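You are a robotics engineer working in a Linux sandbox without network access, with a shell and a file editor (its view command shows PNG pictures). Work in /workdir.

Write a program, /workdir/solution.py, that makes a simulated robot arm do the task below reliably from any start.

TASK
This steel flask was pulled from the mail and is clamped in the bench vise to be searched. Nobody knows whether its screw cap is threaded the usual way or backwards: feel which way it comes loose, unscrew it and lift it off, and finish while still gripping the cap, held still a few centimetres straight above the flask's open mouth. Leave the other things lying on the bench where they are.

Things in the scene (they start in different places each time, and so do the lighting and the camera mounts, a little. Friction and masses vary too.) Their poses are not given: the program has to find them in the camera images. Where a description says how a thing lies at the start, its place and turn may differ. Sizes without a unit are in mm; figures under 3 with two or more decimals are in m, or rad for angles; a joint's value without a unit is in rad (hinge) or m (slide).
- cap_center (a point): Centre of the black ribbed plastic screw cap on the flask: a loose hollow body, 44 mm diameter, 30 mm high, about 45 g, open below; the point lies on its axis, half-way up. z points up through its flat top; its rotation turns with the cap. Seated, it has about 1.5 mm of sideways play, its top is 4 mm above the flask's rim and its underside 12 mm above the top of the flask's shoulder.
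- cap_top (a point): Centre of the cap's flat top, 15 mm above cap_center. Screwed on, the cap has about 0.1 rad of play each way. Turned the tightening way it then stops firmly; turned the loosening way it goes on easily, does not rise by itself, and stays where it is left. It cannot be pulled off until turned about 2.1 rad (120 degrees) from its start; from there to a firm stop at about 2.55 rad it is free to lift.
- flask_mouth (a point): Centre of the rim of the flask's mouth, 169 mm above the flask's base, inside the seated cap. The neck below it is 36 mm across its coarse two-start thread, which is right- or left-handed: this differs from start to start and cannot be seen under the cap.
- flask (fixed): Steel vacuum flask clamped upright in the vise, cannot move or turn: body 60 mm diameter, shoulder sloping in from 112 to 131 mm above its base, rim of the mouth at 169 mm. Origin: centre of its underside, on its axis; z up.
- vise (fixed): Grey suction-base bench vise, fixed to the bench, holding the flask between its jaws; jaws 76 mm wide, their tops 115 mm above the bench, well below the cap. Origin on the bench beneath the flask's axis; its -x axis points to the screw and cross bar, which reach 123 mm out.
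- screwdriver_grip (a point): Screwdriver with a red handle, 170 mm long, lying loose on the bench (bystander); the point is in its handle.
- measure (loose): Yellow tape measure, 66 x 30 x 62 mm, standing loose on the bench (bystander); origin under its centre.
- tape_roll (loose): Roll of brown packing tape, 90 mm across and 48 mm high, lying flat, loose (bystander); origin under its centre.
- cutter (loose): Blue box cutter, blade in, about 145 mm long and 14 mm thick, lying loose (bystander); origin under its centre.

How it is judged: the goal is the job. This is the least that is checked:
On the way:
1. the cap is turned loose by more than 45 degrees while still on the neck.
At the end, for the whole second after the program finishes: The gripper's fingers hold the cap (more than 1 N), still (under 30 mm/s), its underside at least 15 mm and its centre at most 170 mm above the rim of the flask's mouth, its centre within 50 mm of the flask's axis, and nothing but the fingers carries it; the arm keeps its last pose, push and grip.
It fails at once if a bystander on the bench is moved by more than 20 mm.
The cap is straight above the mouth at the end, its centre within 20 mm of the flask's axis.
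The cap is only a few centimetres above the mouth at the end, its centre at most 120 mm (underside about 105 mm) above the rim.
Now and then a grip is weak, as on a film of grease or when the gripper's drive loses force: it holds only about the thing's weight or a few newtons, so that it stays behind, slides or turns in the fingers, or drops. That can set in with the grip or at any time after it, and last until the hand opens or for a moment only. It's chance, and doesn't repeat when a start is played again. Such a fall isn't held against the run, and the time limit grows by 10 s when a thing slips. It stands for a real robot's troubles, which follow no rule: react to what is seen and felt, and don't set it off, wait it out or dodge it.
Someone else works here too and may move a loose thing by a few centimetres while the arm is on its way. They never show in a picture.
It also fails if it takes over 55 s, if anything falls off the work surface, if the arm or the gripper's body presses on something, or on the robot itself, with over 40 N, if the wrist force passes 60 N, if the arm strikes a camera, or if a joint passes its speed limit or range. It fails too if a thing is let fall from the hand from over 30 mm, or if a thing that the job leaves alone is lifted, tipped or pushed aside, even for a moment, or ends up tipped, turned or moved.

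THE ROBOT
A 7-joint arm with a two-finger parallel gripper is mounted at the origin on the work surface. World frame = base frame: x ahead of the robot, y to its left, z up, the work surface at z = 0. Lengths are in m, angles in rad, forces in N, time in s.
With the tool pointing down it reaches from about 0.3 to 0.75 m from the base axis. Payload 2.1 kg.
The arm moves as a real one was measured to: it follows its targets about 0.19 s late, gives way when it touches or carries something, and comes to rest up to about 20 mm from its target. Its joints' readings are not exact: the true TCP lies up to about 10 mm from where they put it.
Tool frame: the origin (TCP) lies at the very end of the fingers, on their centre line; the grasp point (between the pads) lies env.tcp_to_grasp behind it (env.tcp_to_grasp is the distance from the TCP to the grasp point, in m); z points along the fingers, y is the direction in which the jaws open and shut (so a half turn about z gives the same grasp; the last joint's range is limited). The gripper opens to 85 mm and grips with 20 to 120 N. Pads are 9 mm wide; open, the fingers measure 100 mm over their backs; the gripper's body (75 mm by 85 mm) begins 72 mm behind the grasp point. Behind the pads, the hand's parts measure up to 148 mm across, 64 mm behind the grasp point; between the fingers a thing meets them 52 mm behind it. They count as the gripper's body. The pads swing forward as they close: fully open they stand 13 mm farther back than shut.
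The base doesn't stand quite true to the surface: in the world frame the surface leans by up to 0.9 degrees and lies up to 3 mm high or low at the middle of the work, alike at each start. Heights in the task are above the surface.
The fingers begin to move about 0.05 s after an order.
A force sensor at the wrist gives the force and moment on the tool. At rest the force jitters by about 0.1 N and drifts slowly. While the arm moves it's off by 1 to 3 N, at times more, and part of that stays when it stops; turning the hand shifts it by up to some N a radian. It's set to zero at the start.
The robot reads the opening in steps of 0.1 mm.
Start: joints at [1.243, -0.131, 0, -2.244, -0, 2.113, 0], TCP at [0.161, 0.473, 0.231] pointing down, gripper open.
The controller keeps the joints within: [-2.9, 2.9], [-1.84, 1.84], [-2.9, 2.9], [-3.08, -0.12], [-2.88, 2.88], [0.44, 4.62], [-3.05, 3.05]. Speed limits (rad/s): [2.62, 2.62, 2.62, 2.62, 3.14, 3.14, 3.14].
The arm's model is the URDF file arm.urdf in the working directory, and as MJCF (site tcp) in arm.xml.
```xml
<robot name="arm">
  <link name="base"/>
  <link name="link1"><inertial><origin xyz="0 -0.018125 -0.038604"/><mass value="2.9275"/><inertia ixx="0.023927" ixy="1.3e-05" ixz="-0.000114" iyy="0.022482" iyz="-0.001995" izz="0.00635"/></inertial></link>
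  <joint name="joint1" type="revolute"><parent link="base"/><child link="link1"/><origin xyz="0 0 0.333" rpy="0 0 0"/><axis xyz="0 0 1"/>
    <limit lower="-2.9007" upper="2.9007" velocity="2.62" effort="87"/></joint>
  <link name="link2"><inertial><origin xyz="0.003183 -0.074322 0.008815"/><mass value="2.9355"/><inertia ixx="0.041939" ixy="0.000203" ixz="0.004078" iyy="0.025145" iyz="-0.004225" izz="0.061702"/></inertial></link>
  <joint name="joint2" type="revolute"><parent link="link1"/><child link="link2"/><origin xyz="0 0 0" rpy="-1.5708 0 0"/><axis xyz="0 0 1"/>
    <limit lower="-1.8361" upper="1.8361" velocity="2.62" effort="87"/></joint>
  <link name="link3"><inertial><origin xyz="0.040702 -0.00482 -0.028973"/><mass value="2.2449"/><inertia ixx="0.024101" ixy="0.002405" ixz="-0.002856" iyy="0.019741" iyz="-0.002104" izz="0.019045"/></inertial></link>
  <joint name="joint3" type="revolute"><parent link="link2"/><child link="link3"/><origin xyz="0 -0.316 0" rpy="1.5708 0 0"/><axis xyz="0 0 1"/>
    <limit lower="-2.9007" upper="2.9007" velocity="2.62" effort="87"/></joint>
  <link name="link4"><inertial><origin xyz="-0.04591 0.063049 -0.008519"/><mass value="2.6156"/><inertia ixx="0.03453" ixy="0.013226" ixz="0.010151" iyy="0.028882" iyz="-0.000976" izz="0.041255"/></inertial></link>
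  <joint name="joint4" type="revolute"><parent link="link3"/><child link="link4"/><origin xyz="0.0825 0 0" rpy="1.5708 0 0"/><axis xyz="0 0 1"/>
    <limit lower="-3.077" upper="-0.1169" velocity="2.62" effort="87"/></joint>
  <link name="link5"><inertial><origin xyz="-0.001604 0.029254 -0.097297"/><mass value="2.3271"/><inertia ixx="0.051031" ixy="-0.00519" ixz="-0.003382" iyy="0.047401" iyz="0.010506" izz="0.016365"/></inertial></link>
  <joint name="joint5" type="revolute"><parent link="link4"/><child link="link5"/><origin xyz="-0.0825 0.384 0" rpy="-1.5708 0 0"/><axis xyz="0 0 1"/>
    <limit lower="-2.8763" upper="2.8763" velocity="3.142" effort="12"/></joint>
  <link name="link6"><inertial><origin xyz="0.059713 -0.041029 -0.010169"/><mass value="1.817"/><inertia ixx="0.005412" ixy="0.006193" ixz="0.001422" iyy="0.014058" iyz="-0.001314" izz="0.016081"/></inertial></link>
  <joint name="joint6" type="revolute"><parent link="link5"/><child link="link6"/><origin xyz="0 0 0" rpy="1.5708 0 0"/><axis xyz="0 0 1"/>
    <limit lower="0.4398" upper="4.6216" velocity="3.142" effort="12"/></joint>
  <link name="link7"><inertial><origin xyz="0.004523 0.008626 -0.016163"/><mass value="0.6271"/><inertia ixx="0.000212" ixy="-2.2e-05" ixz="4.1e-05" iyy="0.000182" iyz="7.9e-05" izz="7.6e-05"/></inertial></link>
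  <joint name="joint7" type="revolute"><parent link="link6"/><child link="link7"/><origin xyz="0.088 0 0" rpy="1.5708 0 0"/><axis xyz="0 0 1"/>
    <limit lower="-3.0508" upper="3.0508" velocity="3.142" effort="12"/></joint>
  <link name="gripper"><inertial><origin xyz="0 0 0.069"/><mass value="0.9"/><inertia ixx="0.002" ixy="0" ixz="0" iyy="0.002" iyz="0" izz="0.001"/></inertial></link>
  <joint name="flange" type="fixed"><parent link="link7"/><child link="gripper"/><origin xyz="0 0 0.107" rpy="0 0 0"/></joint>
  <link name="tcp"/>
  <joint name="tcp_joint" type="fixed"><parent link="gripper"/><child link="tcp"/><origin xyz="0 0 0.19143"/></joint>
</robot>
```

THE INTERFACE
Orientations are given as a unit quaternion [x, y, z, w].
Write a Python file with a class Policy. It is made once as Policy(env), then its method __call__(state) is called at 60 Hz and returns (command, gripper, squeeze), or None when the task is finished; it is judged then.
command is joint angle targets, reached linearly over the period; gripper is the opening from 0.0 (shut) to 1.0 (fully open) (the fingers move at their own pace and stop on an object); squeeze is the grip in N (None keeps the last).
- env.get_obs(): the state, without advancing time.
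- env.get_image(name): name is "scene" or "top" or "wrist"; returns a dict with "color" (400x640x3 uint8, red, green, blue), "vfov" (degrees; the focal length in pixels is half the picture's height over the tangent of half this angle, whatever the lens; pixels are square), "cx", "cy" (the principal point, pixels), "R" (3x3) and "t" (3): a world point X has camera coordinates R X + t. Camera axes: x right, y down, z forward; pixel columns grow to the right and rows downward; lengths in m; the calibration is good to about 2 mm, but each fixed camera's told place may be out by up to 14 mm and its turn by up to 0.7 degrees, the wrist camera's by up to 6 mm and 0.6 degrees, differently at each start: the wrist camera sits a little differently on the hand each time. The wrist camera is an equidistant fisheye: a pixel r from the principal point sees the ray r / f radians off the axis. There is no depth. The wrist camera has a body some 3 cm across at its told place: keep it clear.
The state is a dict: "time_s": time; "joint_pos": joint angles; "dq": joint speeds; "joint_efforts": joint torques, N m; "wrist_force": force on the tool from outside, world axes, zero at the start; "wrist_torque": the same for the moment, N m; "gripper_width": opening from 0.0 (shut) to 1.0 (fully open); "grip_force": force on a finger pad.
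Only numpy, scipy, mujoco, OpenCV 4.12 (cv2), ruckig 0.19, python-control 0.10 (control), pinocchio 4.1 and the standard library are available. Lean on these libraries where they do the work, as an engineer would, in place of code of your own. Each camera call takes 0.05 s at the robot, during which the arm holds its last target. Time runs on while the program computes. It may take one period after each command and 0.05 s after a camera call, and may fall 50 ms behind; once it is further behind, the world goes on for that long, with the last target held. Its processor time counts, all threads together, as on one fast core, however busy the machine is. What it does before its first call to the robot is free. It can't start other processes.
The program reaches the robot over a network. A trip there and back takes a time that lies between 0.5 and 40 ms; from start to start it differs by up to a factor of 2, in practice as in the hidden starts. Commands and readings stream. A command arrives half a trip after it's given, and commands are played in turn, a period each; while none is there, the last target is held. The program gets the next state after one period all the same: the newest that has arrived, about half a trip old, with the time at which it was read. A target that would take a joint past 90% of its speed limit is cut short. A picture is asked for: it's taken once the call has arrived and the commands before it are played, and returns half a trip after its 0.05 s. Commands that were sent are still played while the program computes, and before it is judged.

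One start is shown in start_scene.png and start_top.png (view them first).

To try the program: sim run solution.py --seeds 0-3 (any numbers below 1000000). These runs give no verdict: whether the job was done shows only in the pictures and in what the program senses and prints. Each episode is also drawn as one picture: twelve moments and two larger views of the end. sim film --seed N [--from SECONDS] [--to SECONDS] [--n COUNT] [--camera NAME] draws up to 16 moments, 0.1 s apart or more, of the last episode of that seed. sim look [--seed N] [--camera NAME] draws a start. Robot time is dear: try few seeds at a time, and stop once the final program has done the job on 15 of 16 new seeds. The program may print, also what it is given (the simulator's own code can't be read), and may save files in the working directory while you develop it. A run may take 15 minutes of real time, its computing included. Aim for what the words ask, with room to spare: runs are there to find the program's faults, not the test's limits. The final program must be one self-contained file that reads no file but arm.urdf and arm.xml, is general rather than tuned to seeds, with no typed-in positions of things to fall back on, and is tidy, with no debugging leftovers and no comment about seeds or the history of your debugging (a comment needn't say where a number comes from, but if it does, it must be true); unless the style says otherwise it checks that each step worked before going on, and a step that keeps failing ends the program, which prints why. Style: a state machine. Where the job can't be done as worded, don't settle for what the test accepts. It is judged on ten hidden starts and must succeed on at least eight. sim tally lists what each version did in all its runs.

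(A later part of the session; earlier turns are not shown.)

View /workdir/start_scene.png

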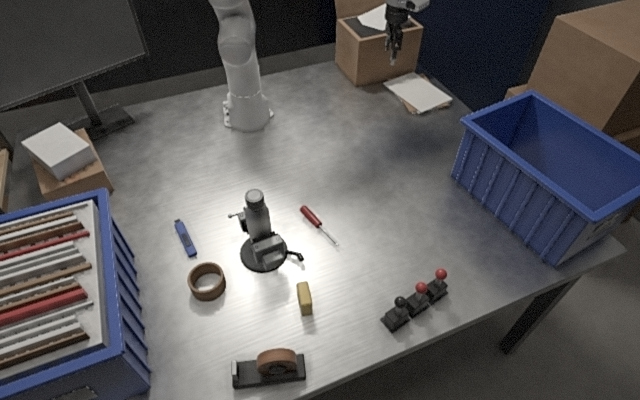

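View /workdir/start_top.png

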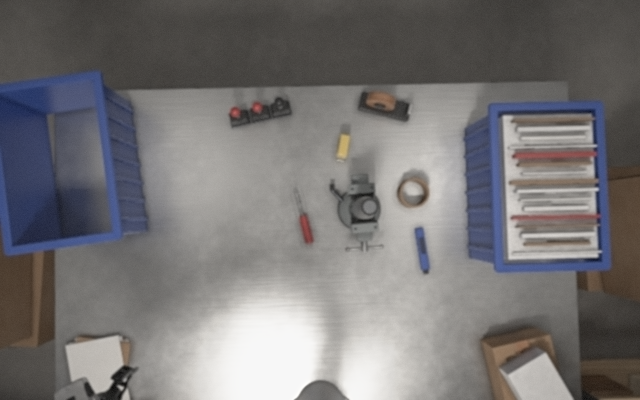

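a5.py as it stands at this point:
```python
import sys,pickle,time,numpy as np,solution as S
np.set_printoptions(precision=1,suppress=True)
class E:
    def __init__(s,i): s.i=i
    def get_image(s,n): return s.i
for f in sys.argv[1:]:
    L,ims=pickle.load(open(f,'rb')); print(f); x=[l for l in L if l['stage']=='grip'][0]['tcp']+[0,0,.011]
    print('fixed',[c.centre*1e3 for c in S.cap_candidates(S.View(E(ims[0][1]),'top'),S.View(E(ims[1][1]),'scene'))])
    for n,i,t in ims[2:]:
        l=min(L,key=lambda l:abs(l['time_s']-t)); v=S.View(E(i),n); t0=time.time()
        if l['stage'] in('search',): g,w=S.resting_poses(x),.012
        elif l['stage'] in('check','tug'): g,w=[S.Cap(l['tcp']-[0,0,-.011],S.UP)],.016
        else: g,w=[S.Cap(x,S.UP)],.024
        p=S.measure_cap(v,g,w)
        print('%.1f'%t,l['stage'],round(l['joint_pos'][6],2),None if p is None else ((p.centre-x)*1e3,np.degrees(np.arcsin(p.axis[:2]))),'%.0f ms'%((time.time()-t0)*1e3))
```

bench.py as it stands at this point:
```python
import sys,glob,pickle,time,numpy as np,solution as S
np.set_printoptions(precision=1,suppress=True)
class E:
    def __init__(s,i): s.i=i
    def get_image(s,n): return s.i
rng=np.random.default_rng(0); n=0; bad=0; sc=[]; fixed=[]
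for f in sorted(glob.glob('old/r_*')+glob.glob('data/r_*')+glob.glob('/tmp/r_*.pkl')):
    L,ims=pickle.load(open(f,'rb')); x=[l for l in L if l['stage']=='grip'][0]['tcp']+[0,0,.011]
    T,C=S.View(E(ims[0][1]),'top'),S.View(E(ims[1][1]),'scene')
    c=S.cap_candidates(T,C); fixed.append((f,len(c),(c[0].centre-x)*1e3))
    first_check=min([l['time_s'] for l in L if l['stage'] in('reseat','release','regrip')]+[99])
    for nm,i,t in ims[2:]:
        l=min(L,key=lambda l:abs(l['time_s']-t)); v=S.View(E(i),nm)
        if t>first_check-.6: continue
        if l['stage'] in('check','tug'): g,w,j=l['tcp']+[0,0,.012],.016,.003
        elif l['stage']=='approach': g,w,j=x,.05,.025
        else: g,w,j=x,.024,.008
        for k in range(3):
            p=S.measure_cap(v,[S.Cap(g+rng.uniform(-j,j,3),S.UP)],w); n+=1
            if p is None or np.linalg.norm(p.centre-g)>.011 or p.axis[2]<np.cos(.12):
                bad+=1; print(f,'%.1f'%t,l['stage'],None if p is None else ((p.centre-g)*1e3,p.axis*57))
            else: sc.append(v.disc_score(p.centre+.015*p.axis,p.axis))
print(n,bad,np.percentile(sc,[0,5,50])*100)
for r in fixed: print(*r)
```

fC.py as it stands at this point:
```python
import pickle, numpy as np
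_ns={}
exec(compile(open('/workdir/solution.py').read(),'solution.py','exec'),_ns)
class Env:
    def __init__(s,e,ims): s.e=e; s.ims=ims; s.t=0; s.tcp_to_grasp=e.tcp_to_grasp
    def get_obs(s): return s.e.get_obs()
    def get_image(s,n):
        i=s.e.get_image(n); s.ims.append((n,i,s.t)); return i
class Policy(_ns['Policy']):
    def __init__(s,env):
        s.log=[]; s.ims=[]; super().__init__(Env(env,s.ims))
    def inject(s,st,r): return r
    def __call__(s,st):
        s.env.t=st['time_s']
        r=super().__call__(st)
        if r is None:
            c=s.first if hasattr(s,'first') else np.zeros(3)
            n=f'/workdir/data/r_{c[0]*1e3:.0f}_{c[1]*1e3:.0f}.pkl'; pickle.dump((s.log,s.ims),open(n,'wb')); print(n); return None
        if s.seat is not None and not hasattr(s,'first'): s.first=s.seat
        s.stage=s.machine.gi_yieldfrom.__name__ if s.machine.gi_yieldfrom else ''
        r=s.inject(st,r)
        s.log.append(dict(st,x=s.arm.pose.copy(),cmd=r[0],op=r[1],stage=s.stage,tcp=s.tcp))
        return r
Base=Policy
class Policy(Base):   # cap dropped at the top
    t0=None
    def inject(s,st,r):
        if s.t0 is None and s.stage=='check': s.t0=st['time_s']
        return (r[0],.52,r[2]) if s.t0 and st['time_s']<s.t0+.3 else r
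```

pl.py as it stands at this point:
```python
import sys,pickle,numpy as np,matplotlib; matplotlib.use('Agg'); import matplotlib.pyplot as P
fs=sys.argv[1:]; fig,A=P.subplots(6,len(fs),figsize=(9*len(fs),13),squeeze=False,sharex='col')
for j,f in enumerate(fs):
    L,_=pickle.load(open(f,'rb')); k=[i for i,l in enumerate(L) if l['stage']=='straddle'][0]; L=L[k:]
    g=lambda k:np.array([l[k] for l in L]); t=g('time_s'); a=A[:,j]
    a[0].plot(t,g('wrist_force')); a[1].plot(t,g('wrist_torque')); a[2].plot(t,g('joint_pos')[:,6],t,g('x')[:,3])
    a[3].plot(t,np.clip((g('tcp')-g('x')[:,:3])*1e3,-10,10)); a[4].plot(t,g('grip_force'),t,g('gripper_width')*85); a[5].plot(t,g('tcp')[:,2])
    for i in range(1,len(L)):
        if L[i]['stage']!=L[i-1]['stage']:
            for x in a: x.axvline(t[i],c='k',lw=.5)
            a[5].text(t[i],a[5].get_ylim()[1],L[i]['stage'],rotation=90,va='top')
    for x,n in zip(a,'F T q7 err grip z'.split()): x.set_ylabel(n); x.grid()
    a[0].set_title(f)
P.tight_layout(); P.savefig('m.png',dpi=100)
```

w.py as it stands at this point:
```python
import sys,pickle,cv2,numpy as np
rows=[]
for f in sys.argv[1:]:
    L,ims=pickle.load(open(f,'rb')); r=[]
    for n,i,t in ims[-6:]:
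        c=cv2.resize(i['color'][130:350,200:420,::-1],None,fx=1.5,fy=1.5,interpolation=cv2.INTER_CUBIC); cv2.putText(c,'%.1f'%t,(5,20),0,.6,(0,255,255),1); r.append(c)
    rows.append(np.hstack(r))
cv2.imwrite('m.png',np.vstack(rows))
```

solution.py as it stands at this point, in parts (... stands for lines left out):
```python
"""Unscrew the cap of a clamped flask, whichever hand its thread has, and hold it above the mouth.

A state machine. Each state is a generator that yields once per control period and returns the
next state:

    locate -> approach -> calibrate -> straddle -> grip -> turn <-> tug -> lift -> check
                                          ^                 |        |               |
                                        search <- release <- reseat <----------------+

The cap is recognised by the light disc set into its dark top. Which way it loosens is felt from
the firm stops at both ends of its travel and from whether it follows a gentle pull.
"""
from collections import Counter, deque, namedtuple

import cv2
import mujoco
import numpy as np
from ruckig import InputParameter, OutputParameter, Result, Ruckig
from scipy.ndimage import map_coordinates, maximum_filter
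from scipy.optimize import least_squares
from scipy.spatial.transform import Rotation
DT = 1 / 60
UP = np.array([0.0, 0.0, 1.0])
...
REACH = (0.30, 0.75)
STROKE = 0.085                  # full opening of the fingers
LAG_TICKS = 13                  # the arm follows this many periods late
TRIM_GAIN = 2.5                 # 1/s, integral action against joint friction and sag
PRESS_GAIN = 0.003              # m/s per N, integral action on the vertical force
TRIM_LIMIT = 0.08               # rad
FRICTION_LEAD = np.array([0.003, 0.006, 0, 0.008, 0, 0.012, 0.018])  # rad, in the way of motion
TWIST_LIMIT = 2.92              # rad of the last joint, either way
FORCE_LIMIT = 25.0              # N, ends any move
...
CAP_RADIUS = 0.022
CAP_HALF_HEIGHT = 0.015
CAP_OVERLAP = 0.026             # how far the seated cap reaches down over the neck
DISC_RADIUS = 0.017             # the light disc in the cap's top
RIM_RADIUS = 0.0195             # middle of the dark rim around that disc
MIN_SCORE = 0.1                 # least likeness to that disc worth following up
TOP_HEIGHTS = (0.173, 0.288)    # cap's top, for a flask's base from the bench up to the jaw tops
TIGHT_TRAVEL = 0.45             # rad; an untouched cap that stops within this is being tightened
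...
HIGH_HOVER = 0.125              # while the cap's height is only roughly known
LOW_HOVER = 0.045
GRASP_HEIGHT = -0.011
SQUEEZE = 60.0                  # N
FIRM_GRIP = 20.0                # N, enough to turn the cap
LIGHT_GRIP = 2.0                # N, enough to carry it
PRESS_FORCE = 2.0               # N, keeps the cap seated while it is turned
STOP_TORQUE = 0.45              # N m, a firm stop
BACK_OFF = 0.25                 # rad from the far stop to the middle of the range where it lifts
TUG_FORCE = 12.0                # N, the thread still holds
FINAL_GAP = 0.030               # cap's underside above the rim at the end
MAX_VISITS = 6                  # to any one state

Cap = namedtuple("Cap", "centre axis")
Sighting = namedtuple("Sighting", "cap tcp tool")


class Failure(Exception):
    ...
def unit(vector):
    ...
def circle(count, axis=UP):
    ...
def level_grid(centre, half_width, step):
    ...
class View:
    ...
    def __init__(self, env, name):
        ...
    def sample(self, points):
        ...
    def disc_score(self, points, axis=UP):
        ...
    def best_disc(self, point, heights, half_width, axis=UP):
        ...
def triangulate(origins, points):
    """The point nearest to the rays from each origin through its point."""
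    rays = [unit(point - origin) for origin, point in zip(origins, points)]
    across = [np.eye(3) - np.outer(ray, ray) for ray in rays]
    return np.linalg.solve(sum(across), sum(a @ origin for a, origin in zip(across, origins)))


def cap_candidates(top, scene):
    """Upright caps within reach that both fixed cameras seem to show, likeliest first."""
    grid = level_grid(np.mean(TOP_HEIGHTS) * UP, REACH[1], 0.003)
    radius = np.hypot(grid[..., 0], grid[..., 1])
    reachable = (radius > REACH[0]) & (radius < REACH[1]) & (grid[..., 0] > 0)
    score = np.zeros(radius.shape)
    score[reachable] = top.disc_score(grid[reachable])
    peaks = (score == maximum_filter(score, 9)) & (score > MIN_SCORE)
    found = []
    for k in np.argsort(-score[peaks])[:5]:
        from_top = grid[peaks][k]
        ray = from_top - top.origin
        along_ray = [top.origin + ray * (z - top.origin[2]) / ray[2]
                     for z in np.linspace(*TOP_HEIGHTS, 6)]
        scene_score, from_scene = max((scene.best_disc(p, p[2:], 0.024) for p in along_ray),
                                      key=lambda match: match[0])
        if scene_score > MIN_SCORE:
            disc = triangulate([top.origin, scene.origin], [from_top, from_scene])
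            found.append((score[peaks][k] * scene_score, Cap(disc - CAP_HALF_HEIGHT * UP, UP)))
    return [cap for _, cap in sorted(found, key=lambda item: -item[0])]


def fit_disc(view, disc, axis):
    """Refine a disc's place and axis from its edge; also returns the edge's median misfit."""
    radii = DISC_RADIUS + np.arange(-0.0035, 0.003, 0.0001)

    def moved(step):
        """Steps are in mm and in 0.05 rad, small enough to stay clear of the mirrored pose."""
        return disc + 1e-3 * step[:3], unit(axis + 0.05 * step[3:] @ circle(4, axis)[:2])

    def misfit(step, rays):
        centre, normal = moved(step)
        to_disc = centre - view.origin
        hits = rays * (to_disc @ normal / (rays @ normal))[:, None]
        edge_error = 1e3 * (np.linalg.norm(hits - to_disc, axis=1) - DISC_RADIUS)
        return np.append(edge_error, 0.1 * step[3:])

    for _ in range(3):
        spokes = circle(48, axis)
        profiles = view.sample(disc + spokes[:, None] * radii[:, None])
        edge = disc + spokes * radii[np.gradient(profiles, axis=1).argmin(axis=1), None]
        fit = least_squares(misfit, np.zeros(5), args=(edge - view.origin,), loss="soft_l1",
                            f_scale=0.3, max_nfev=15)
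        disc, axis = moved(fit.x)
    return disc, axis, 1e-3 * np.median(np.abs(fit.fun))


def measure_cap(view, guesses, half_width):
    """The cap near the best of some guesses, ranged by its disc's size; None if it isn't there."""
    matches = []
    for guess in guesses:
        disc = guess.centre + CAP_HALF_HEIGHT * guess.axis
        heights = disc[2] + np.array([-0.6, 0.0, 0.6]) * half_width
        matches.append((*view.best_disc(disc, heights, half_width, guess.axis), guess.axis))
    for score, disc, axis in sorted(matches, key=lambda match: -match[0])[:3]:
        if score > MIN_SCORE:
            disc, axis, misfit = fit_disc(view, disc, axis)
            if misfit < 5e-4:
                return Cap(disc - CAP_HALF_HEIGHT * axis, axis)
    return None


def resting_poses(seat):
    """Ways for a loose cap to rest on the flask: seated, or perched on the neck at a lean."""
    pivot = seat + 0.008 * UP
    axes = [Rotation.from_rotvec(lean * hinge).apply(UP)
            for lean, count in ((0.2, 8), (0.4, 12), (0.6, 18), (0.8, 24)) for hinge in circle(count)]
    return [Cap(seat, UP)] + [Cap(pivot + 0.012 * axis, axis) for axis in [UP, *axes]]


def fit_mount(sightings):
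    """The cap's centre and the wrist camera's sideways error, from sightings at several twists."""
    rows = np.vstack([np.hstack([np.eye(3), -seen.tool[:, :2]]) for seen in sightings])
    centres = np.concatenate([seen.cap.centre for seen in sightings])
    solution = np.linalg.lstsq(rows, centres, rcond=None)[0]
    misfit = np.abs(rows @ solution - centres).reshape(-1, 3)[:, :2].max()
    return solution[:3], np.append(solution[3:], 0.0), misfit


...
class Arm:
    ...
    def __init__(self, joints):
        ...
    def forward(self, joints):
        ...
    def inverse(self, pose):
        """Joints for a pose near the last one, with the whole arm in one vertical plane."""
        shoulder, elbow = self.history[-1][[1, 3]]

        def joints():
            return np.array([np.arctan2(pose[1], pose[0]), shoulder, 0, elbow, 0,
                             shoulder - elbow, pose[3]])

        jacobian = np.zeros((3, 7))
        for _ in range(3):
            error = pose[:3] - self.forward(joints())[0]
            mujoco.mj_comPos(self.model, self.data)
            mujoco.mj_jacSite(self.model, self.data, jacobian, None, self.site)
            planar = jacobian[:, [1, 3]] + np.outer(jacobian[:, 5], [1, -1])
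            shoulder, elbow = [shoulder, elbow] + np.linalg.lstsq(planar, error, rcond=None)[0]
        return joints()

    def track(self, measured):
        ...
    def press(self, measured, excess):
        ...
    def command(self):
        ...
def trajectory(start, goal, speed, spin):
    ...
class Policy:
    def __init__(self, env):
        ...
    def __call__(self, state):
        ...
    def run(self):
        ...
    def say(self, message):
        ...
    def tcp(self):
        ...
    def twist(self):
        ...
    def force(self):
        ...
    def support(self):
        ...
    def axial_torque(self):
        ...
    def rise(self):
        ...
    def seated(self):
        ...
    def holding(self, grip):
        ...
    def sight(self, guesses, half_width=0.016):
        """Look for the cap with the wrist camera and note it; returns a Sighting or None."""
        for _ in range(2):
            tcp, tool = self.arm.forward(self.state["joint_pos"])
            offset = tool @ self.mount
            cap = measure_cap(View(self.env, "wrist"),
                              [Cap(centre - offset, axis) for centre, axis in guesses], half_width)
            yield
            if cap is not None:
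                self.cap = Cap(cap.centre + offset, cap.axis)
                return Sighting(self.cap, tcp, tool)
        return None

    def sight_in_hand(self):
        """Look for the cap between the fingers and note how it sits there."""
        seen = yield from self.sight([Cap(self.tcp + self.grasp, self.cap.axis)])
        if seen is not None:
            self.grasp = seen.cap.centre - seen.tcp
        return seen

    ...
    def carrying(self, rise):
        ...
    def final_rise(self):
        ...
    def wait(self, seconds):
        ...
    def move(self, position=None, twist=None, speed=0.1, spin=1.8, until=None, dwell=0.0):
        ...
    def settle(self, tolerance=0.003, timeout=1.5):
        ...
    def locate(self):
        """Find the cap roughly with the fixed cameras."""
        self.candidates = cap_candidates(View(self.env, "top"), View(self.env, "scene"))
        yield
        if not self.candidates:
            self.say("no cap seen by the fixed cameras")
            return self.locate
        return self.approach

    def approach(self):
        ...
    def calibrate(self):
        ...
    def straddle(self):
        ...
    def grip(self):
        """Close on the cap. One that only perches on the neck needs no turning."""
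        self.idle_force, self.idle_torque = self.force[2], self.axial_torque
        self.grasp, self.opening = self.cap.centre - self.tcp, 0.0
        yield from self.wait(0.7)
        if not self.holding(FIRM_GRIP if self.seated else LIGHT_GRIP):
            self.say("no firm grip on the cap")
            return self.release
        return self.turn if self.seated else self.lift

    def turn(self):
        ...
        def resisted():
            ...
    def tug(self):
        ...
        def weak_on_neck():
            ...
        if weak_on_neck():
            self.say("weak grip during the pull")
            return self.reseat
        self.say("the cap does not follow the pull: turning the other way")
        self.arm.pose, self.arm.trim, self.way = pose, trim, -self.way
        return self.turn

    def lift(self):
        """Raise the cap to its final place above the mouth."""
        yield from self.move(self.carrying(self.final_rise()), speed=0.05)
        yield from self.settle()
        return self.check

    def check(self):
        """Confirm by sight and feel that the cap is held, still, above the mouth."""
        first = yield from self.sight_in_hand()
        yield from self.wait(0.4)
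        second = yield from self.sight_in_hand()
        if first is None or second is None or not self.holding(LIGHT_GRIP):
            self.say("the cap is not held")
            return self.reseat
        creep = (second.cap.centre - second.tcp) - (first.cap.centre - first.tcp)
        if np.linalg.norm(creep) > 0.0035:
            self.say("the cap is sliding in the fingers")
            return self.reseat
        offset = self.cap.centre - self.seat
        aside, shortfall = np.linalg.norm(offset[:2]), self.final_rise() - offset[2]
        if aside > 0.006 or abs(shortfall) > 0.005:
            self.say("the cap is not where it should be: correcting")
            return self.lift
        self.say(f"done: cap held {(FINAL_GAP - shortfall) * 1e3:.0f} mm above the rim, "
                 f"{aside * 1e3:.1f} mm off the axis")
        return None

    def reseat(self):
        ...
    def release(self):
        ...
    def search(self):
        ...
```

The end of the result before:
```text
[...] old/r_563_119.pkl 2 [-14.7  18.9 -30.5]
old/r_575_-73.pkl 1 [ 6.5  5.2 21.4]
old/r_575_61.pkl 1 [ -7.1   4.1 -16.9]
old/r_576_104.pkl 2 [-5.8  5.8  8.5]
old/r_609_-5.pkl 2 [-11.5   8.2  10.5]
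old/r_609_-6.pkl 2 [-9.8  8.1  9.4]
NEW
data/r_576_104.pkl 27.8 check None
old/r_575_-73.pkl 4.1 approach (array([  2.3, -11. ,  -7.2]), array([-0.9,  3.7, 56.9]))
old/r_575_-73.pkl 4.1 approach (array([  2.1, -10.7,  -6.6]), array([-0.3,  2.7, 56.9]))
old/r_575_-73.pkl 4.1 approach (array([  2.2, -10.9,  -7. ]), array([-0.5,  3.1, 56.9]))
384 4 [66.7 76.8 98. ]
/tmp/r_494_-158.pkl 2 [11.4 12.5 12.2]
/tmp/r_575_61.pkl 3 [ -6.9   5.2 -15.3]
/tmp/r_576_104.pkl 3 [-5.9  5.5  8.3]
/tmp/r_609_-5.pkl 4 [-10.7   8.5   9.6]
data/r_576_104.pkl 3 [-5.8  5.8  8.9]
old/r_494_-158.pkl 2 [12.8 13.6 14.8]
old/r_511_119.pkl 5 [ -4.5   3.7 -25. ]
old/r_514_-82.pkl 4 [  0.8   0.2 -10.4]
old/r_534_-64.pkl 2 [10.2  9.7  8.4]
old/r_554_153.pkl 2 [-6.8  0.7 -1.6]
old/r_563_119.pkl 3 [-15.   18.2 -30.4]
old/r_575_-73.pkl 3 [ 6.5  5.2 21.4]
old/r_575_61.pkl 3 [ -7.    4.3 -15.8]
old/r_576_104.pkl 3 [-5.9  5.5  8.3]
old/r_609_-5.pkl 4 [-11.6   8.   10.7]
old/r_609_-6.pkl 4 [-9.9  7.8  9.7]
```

```bash
cd /workdir; cat > b2.py <<'E'
import sys; sys.argv=['x']
from a5 import *
import glob
L,ims=pickle.load(open('old/glare.pkl','rb'))
nm,i,t=[k for k in ims if 27.7<k[2]<27.9][0]; l=min(L,key=lambda l:abs(l['time_s']-t)); g=l['tcp']+[0,0,.012]
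rng=np.random.default_rng(1)
for k in (1,.6,.4,.25):
    c=i['color'].astype(float); j=dict(i,color=np.clip(140+(c-140)*k+rng.normal(0,3*np.sqrt(1-k*k),c.shape),0,255).astype(np.uint8))
    v=S.View(E(j),'wrist'); ok=0
    for _ in range(40):
        gg=g+rng.uniform(-.006,.006,3); p=S.measure_cap(v,[S.Cap(gg,S.UP)],.016)
        good=p is not None and np.linalg.norm(p.centre-g)<.008 and p.axis[2]>.99; ok+=good
        if not good and k==1:
            d=gg+[0,0,.015]; sc,q=v.best_disc(d,d[2]+np.array([-.6,0,.6])*.016,.016); r=S.fit_disc(v,q,S.UP); print(sc,(q-g)*1e3,(r[0]-g)*1e3,r[1]*57,r[2]*1e3)
    print(k,ok)
E
cp data/r_576_104.pkl old/glare.pkl; python b2.py
```

```text
1 40
0.6 39
0.4 40
0.25 40
```

```bash
cd /workdir; python - <<'E'
s=open('solution.py').read()
def rep(a,b):
    global s
    assert s.count(a)==1,a
    s=s.replace(a,b)
rep('''    for score, disc, axis in sorted(matches, key=lambda match: -match[0])[:3]:
        if score > MIN_SCORE:
            disc, axis, misfit = fit_disc(view, disc, axis)
            if misfit < 5e-4:
''','''    for score, disc, guessed_axis in sorted(matches, key=lambda match: -match[0])[:3]:
        if score > MIN_SCORE:
            disc, axis, misfit = fit_disc(view, disc, guessed_axis)
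            if misfit < 5e-4 and axis @ guessed_axis > np.cos(0.35):
''')
a=s.index("def resting_poses"); b=s.index("def fit_mount")
s=s[:a]+'''def leaning_axes():
    """Upright, and leaning every way by up to 0.8 rad."""
    return [UP] + [Rotation.from_rotvec(lean * hinge).apply(UP)
                   for lean, count in ((0.2, 8), (0.4, 12), (0.6, 18), (0.8, 24))
                   for hinge in circle(count)]


def resting_poses(seat):
    """Ways for a loose cap to rest on the flask: seated, or perched on the neck at a lean."""
    pivot = seat + 0.008 * UP
    return [Cap(seat, UP)] + [Cap(pivot + 0.012 * axis, axis) for axis in leaning_axes()]


'''+s[b:]
rep('''        for _ in range(2):
            tcp, tool''','''        for _ in range(3):
            tcp, tool''')
rep('''        seen = yield from self.sight([Cap(self.tcp + self.grasp, self.cap.axis)])
        if seen is not None:
''','''        centre = self.tcp + self.grasp
        seen = yield from self.sight([Cap(centre, self.cap.axis)])
        if seen is None and self.holding(0.0):
            seen = yield from self.sight([Cap(centre, axis) for axis in leaning_axes()], 0.012)
        if seen is not None:
''')
rep('''        if first is None or second is None or not self.holding(LIGHT_GRIP):
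            self.say("the cap is not held")
            return self.reseat
''','''        if not self.holding(LIGHT_GRIP):
            self.say("the cap is not held")
            return self.reseat
        if first is None or second is None:
            self.say("the cap is felt but not seen: looking from another side")
            yield from self.move(twist=self.twist - np.copysign(0.5, self.twist), dwell=0.4)
            return self.check
''')
rep("MAX_VISITS = 6 ","MAX_VISITS = 7 ")
open('solution.py','w').write(s)
E
python bench.py | head -8; python - <<'E'
import re,glob,pickle,numpy as np
src=open('solution.py').read().replace("return [cap for _, cap in sorted(found, key=lambda item: -item[0])]","return sorted([round(float(f[0]),2) for f in found])[::-1]")
S={}; exec(src,S)
class E:
    def __init__(s,i): s.i=i
    def get_image(s,n): return s.i
for f in sorted(glob.glob('old/r_*')):
    L,ims=pickle.load(open(f,'rb')); print(f,S['cap_candidates'](S['View'](E(ims[0][1]),'top'),S['View'](E(ims[1][1]),'scene')))
E
```

```text
data/r_576_104.pkl 27.8 check None
old/r_575_-73.pkl 4.1 approach (array([  2.3, -11. ,  -7.2]), array([-0.9,  3.7, 56.9]))
old/r_575_-73.pkl 4.1 approach (array([  2.1, -10.7,  -6.6]), array([-0.3,  2.7, 56.9]))
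old/r_575_-73.pkl 4.1 approach (array([  2.2, -10.9,  -7. ]), array([-0.5,  3.1, 56.9]))
384 4 [66.7 76.8 98. ]
/tmp/r_494_-158.pkl 2 [11.4 12.5 12.2]
/tmp/r_575_61.pkl 3 [ -6.9   5.2 -15.3]
/tmp/r_576_104.pkl 3 [-5.9  5.5  8.3]
old/r_494_-158.pkl [0.79, 0.04]
old/r_511_119.pkl [0.71, 0.09, 0.06, 0.06, 0.05]
old/r_514_-82.pkl [0.79, 0.1, 0.09, 0.06]
old/r_534_-64.pkl [0.79, 0.09]
old/r_554_153.pkl [0.63, 0.28]
old/r_563_119.pkl [0.55, 0.13, 0.08]
old/r_575_-73.pkl [0.64, 0.14, 0.08]
old/r_575_61.pkl [0.34, 0.1, 0.03]
old/r_576_104.pkl [0.74, 0.06, 0.03]
old/r_609_-5.pkl [0.53, 0.15, 0.09, 0.03]
old/r_609_-6.pkl [0.53, 0.15, 0.09, 0.03]
```

```bash
cd /workdir; mk(){ cat dev.py > $1; cat >> $1; }
mk fB.py <<'E'
Base=Policy
class Policy(Base):   # slippery pull: the cap stays behind while the grip reads as normal
    phase=0
    def __call__(s,st):
        if s.phase==1: st=dict(st,grip_force=63.,gripper_width=.49)
        return super().__call__(st)
    def inject(s,st,r):
        if s.phase==0 and s.stage=='tug': s.phase=1
        if s.phase==1 and s.rise>.026: s.phase=2
        return (r[0],.54,r[2]) if s.phase==1 else r
E
mk fC.py <<'E'
Base=Policy
class Policy(Base):   # cap dropped at the top
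    t0=None
    def inject(s,st,r):
        if s.t0 is None and s.stage=='check': s.t0=st['time_s']
        return (r[0],.52,r[2]) if s.t0 and st['time_s']<s.t0+.3 else r
E
mv data/r_* old/; sim run fB.py --seeds 10; sim run fC.py --seeds 11-12; sim run fC.py --seeds 7
```

```text
seed 10: ran (23.58 s, 0.28 s of it while the program computed)
  peaks (forces smoothed over 0.04 s; joint_speed as a share of its limit): {'wrist_N': 5.88, 'joint_speed': 0.57}
  printed:
      9.1 s  cap at [ 0.6096 -0.0913  0.2181], wrist camera off by [-4.8 -3.8] mm
     12.5 s  firm stop after 0.15 rad anticlockwise
     16.7 s  firm stop after 2.72 rad clockwise
     20.7 s  the cap is not where it should be: correcting
     22.3 s  done: cap held 32 mm above the rim, 2.2 mm off the axis
    /workdir/data/r_610_-91.pkl
seed 10 drawn, picture: /workdir/pics/film_31_10.png
1 run
seed 11: ran (22.21 s, 0.29 s of it while the program computed)
  peaks (forces smoothed over 0.04 s; joint_speed as a share of its limit): {'wrist_N': 6.33, 'joint_speed': 0.58}
  printed:
      8.9 s  cap at [0.4355 0.0337 0.2199], wrist camera off by [-6.3  2.5] mm
     17.2 s  firm stop after 2.57 rad anticlockwise
     20.9 s  done: cap held 31 mm above the rim, 0.9 mm off the axis
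    /workdir/data/r_436_34.pkl
seed 12: ran (31.38 s, 0.28 s of it while the program computed)
  peaks (forces smoothed over 0.04 s; joint_speed as a share of its limit): {'wrist_N': 26.99, 'joint_speed': 0.58}
  printed:
      8.7 s  cap at [0.5343 0.1175 0.2246], wrist camera off by [-0.7 -1.1] mm
     14.3 s  firm stop after 0.12 rad anticlockwise
     18.5 s  firm stop after 2.72 rad clockwise
     22.5 s  the cap is not held
     24.1 s  the cap perches at 41 degrees
     30.1 s  giving up: the hand ran into something
    /workdir/data/r_534_117.pkl
seed 11 drawn, picture: /workdir/pics/film_33_11.png
seed 12 drawn, picture: /workdir/pics/film_33_12.png
2 run
seed 7: ran (32.77 s, 0.23 s of it while the program computed)
  peaks (forces smoothed over 0.04 s; joint_speed as a share of its limit): {'wrist_N': 28.11, 'joint_speed': 0.58}
  printed:
      9.0 s  cap at [0.5759 0.104  0.2226], wrist camera off by [-2.5 -2.1] mm
     13.0 s  firm stop after 0.09 rad anticlockwise
     17.2 s  firm stop after 2.72 rad clockwise
     21.1 s  the cap is not held
     23.5 s  the cap perches at 36 degrees
     31.5 s  giving up: the hand ran into something
    /workdir/data/r_576_104.pkl
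seed 7 drawn, picture: /workdir/pics/film_34_7.png
1 run
```

```bash
cd /workdir; python pl.py data/r_534_117.pkl data/r_576_104.pkl; cp m.png m1.png; python w.py data/r_610_-91.pkl data/r_436_34.pkl data/r_534_117.pkl data/r_576_104.pkl; sim film --seed 12 --from 28 --to 31 --n 12 --camera wrist
```

View /workdir/m1.png

View /workdir/m.png

View /workdir/pics/part_4_12.png

```text
picture: /workdir/pics/part_4_12.png
```

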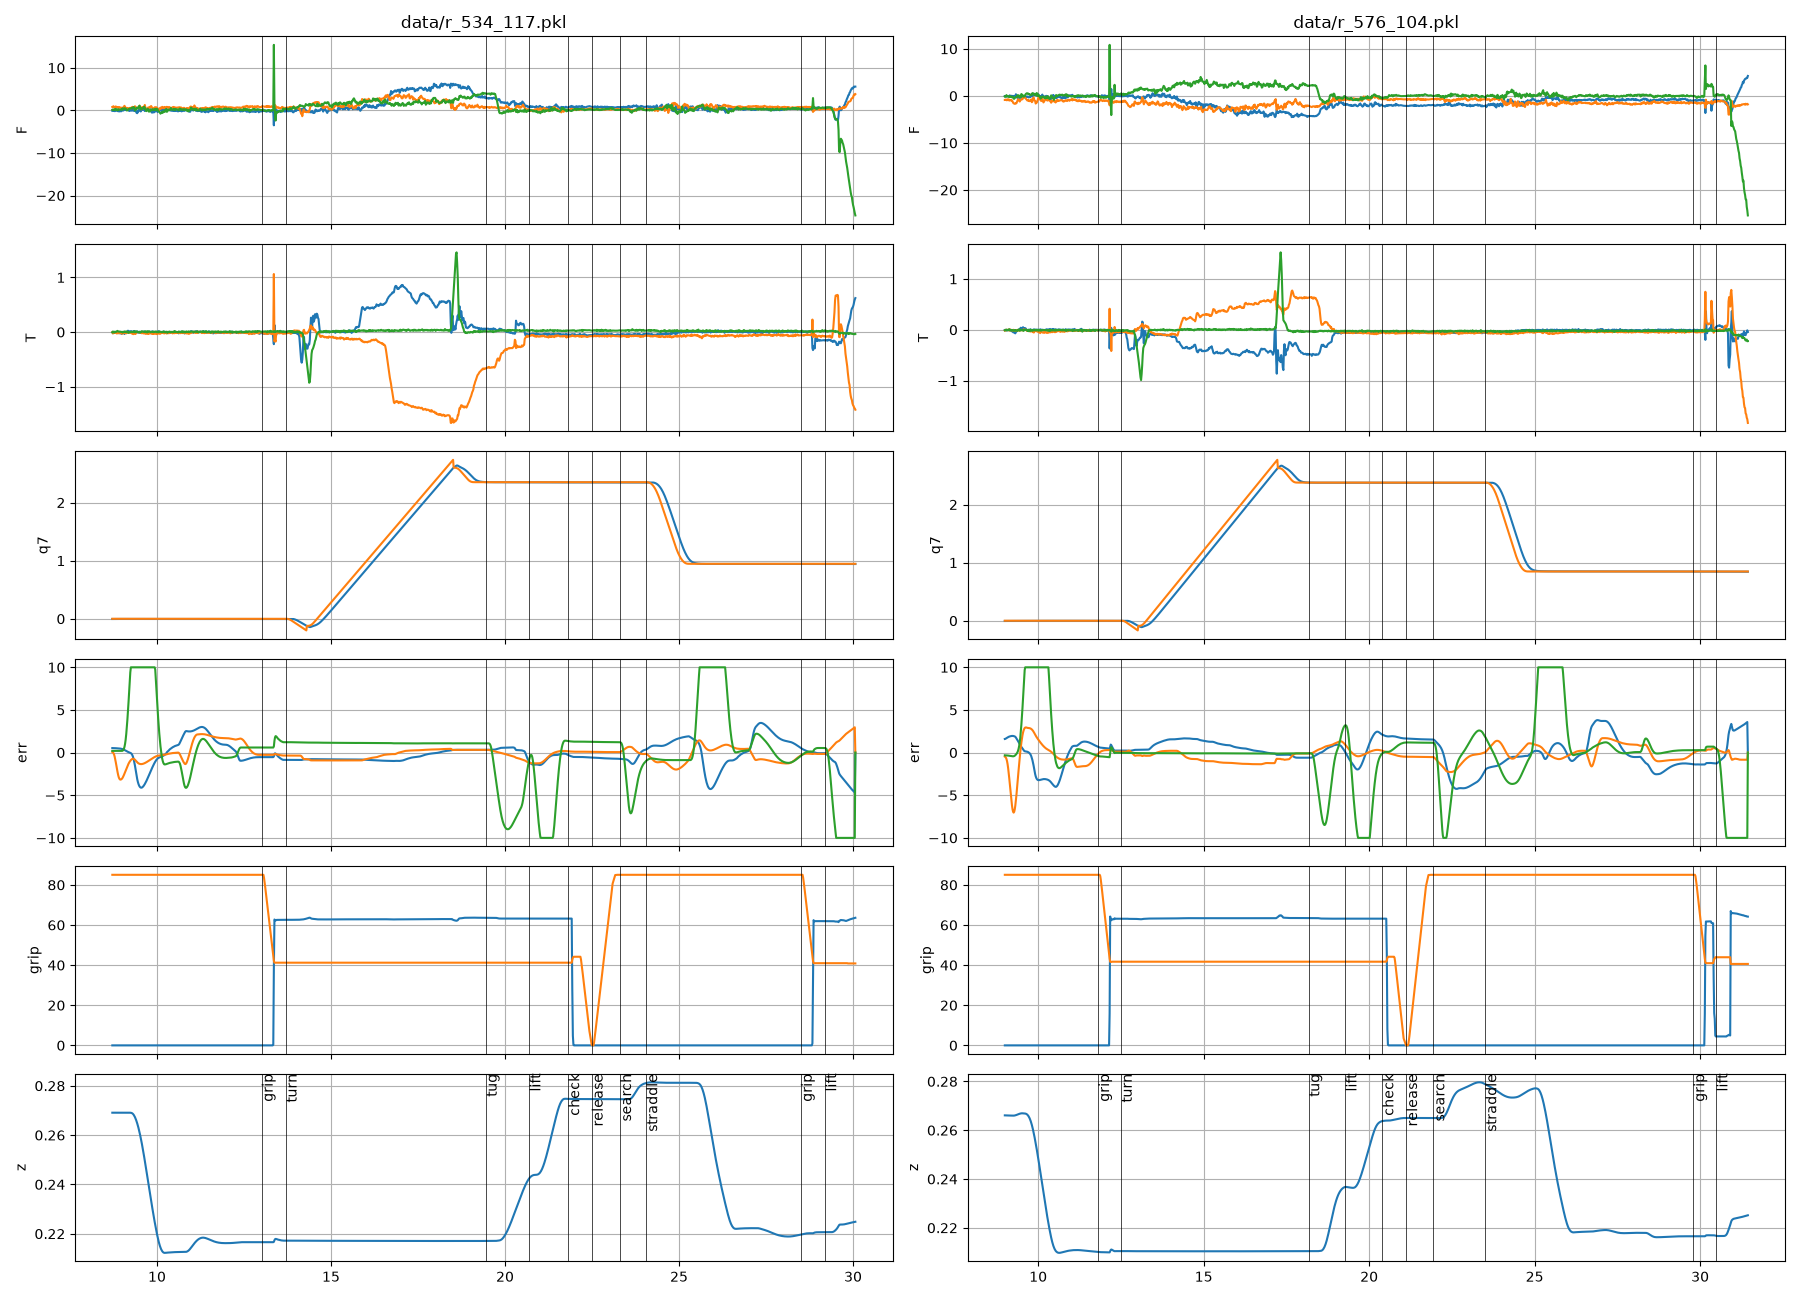

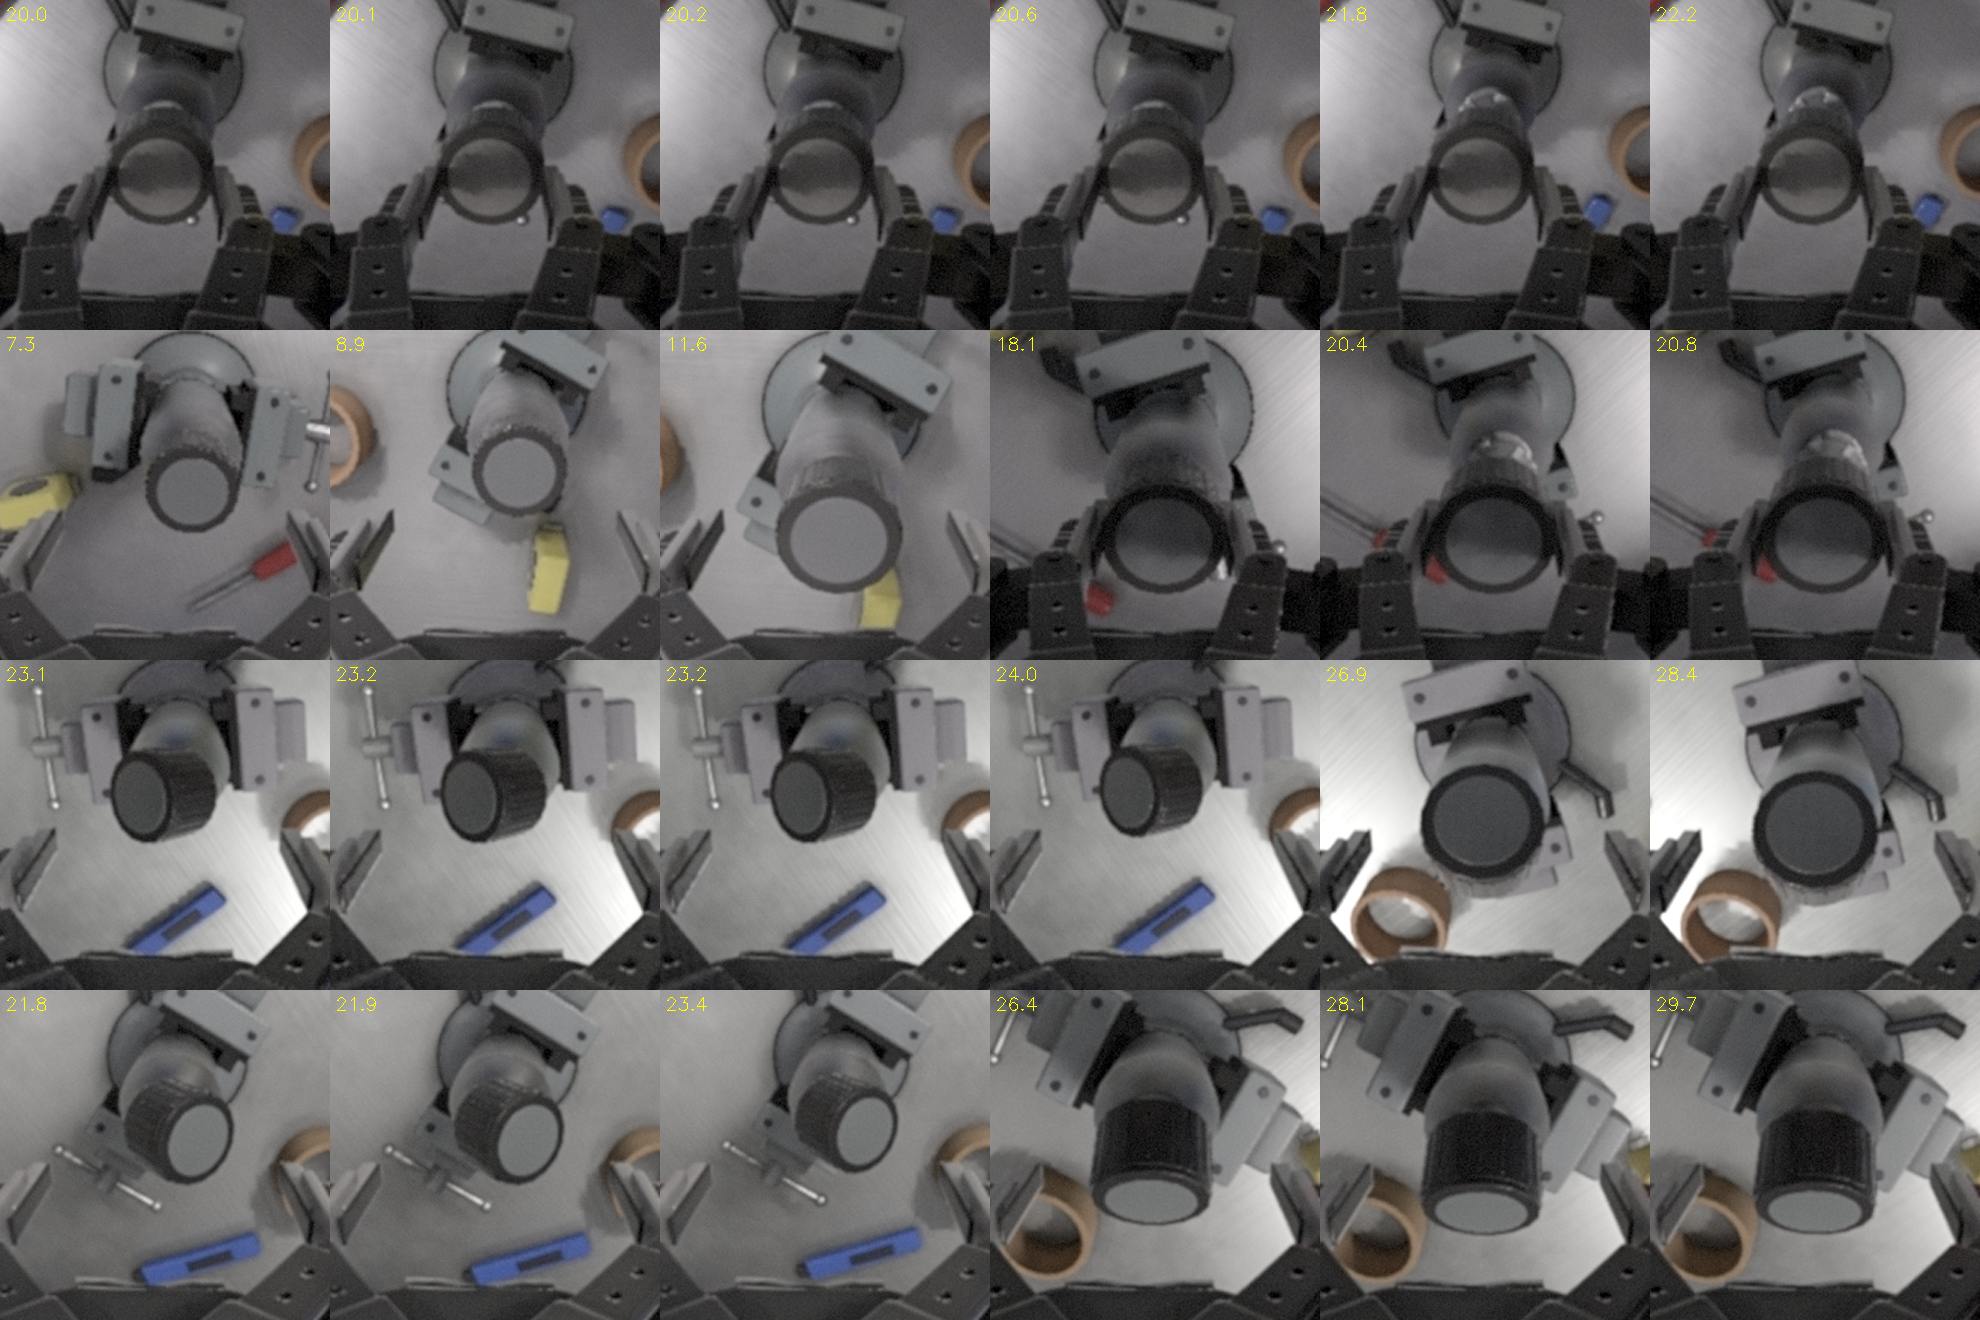

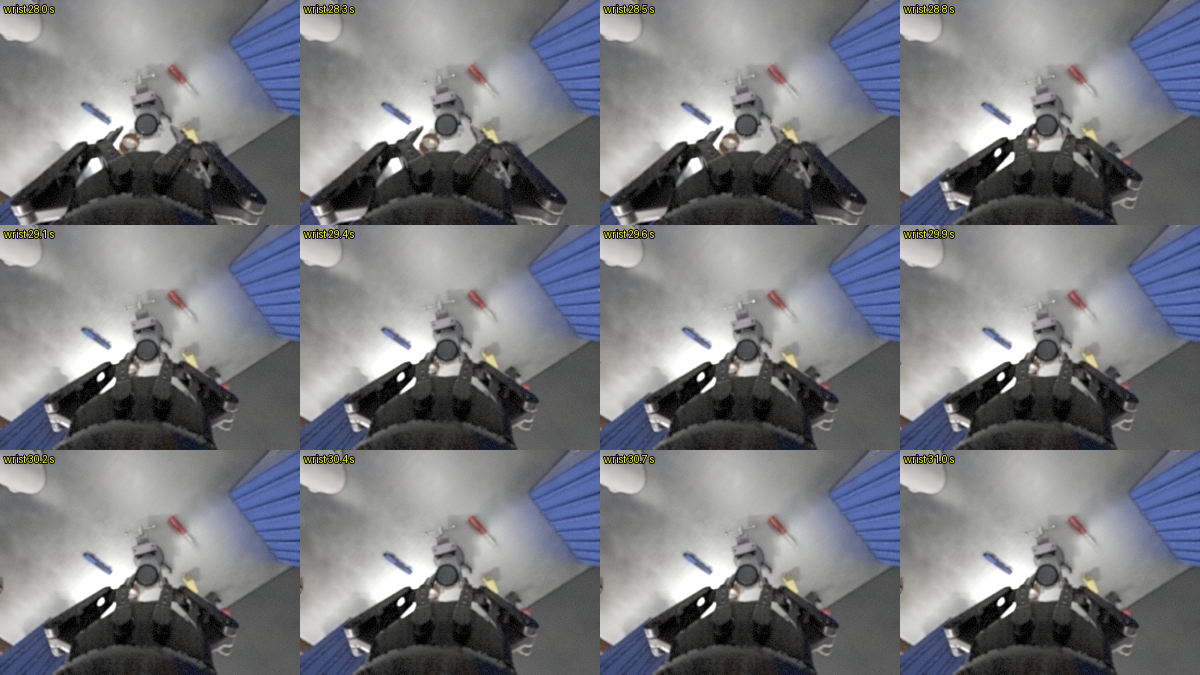

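```bash
cd /workdir; python - <<'E'
s=open('solution.py').read()
def rep(a,b):
    global s
    assert s.count(a)==1,a
    s=s.replace(a,b)
rep("return self.turn if self.seated else self.lift","return self.turn if self.seated else self.unhook")
rep('''    def lift(self):''','''    def unhook(self):
        """Draw a perched cap off along its own axis: straight up, its lip catches on the thread."""
        yield from self.sight_in_hand()
        start = self.arm.pose[:3].copy()
        aside = start + 0.02 * self.cap.axis
        for goal in (aside, [*aside[:2], self.carrying(CAP_OVERLAP + FINAL_GAP / 2)[2]]):
            if (yield from self.move(goal, speed=0.03, dwell=0.2,
                                     until=lambda: self.support < -TUG_FORCE)):
                self.say("the perched cap is caught on the neck")
                yield from self.move(start, dwell=0.5)
                return self.release
        return self.lift

    def lift(self):''')
a=s.index("    locate -> approach"); b=s.index("The cap is recognised")
s=s[:a]+'''    locate -> approach -> calibrate -> straddle -> grip -> turn <-> tug -> lift -> check

When the grip weakens or the cap is lost:

    reseat -> release [-> search] -> straddle -> grip -> turn       (cap seated)
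                                                      -> unhook     (cap perched on the neck)

'''+s[b:]
open('solution.py','w').write(s)
E
sed -i 's/r\[0\],.52,/r[0],.53,/' fC.py; mv data/r_* old/; sim run fC.py --seeds 11-13; sim run fC.py --seeds 7
```

```text
seed 11: ran (55.39 s, 1.01 s of it while the program computed)
  peaks (forces smoothed over 0.04 s; joint_speed as a share of its limit): {'wrist_N': 57.57, 'joint_speed': 0.58}
  printed:
      9.0 s  cap at [0.4356 0.0346 0.2199], wrist camera off by [-6.3  2.1] mm
     17.3 s  firm stop after 2.59 rad anticlockwise
     21.1 s  the cap is not held
     22.7 s  the cap perches at 35 degrees
     26.1 s  the cap is not between the fingers
     27.4 s  the cap perches at 36 degrees
     29.6 s  the cap is not between the fingers
     30.9 s  the cap perches at 35 degrees
     33.2 s  the cap is not between the fingers
     34.5 s  the cap perches at 36 degrees
     37.6 s  the cap is not between the fingers
     38.9 s  the cap perches at 37 degrees
     47.7 s  the cap is sliding in the fingers
     51.0 s  the cap caught on the neck, but is still held
    /workdir/data/r_436_35.pkl
seed 12: ran (45.1 s, 0.38 s of it while the program computed)
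  peaks (forces smoothed over 0.04 s; joint_speed as a share of its limit): {'wrist_N': 17.54, 'joint_speed': 0.58}
  printed:
      8.8 s  cap at [0.5342 0.117  0.2251], wrist camera off by [-0.7 -0.7] mm
     14.2 s  firm stop after 0.12 rad anticlockwise
     18.4 s  firm stop after 2.72 rad clockwise
     22.4 s  the cap is not held
     24.0 s  the cap perches at 41 degrees
     30.2 s  the perched cap is caught on the neck
     34.2 s  the cap is not between the fingers
     36.0 s  the cap perches at 49 degrees
     43.8 s  done: cap held 29 mm above the rim, 1.3 mm off the axis
    /workdir/data/r_534_117.pkl
seed 13: ran (32.02 s, 0.28 s of it while the program computed)
  peaks (forces smoothed over 0.04 s; joint_speed as a share of its limit): {'wrist_N': 5.32, 'joint_speed': 0.58}
  printed:
      9.0 s  cap at [0.6017 0.0919 0.2235], wrist camera off by [-1.6  3. ] mm
     12.2 s  firm stop after 0.12 rad anticlockwise
     16.4 s  firm stop after 2.72 rad clockwise
     20.4 s  the cap is not held
     26.9 s  firm stop after 0.42 rad clockwise
     30.7 s  done: cap held 30 mm above the rim, 0.7 mm off the axis
    /workdir/data/r_602_92.pkl
seed 11 drawn, picture: /workdir/pics/film_37_11.png
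seed 12 drawn, picture: /workdir/pics/film_37_12.png
seed 13 drawn, picture: /workdir/pics/film_37_13.png
3 run
seed 7: ran (30.64 s, 0.2 s of it while the program computed)
  peaks (forces smoothed over 0.04 s; joint_speed as a share of its limit): {'wrist_N': 5.44, 'joint_speed': 0.58}
  printed:
      8.9 s  cap at [0.576  0.1036 0.2225], wrist camera off by [-2.6 -1.6] mm
     12.3 s  firm stop after 0.13 rad anticlockwise
     16.5 s  firm stop after 2.72 rad clockwise
     20.4 s  the cap is not held
     25.5 s  firm stop after 0.11 rad clockwise
     29.3 s  done: cap held 32 mm above the rim, 0.7 mm off the axis
    /workdir/data/r_576_104.pkl
seed 7 drawn, picture: /workdir/pics/film_38_7.png
1 run
```

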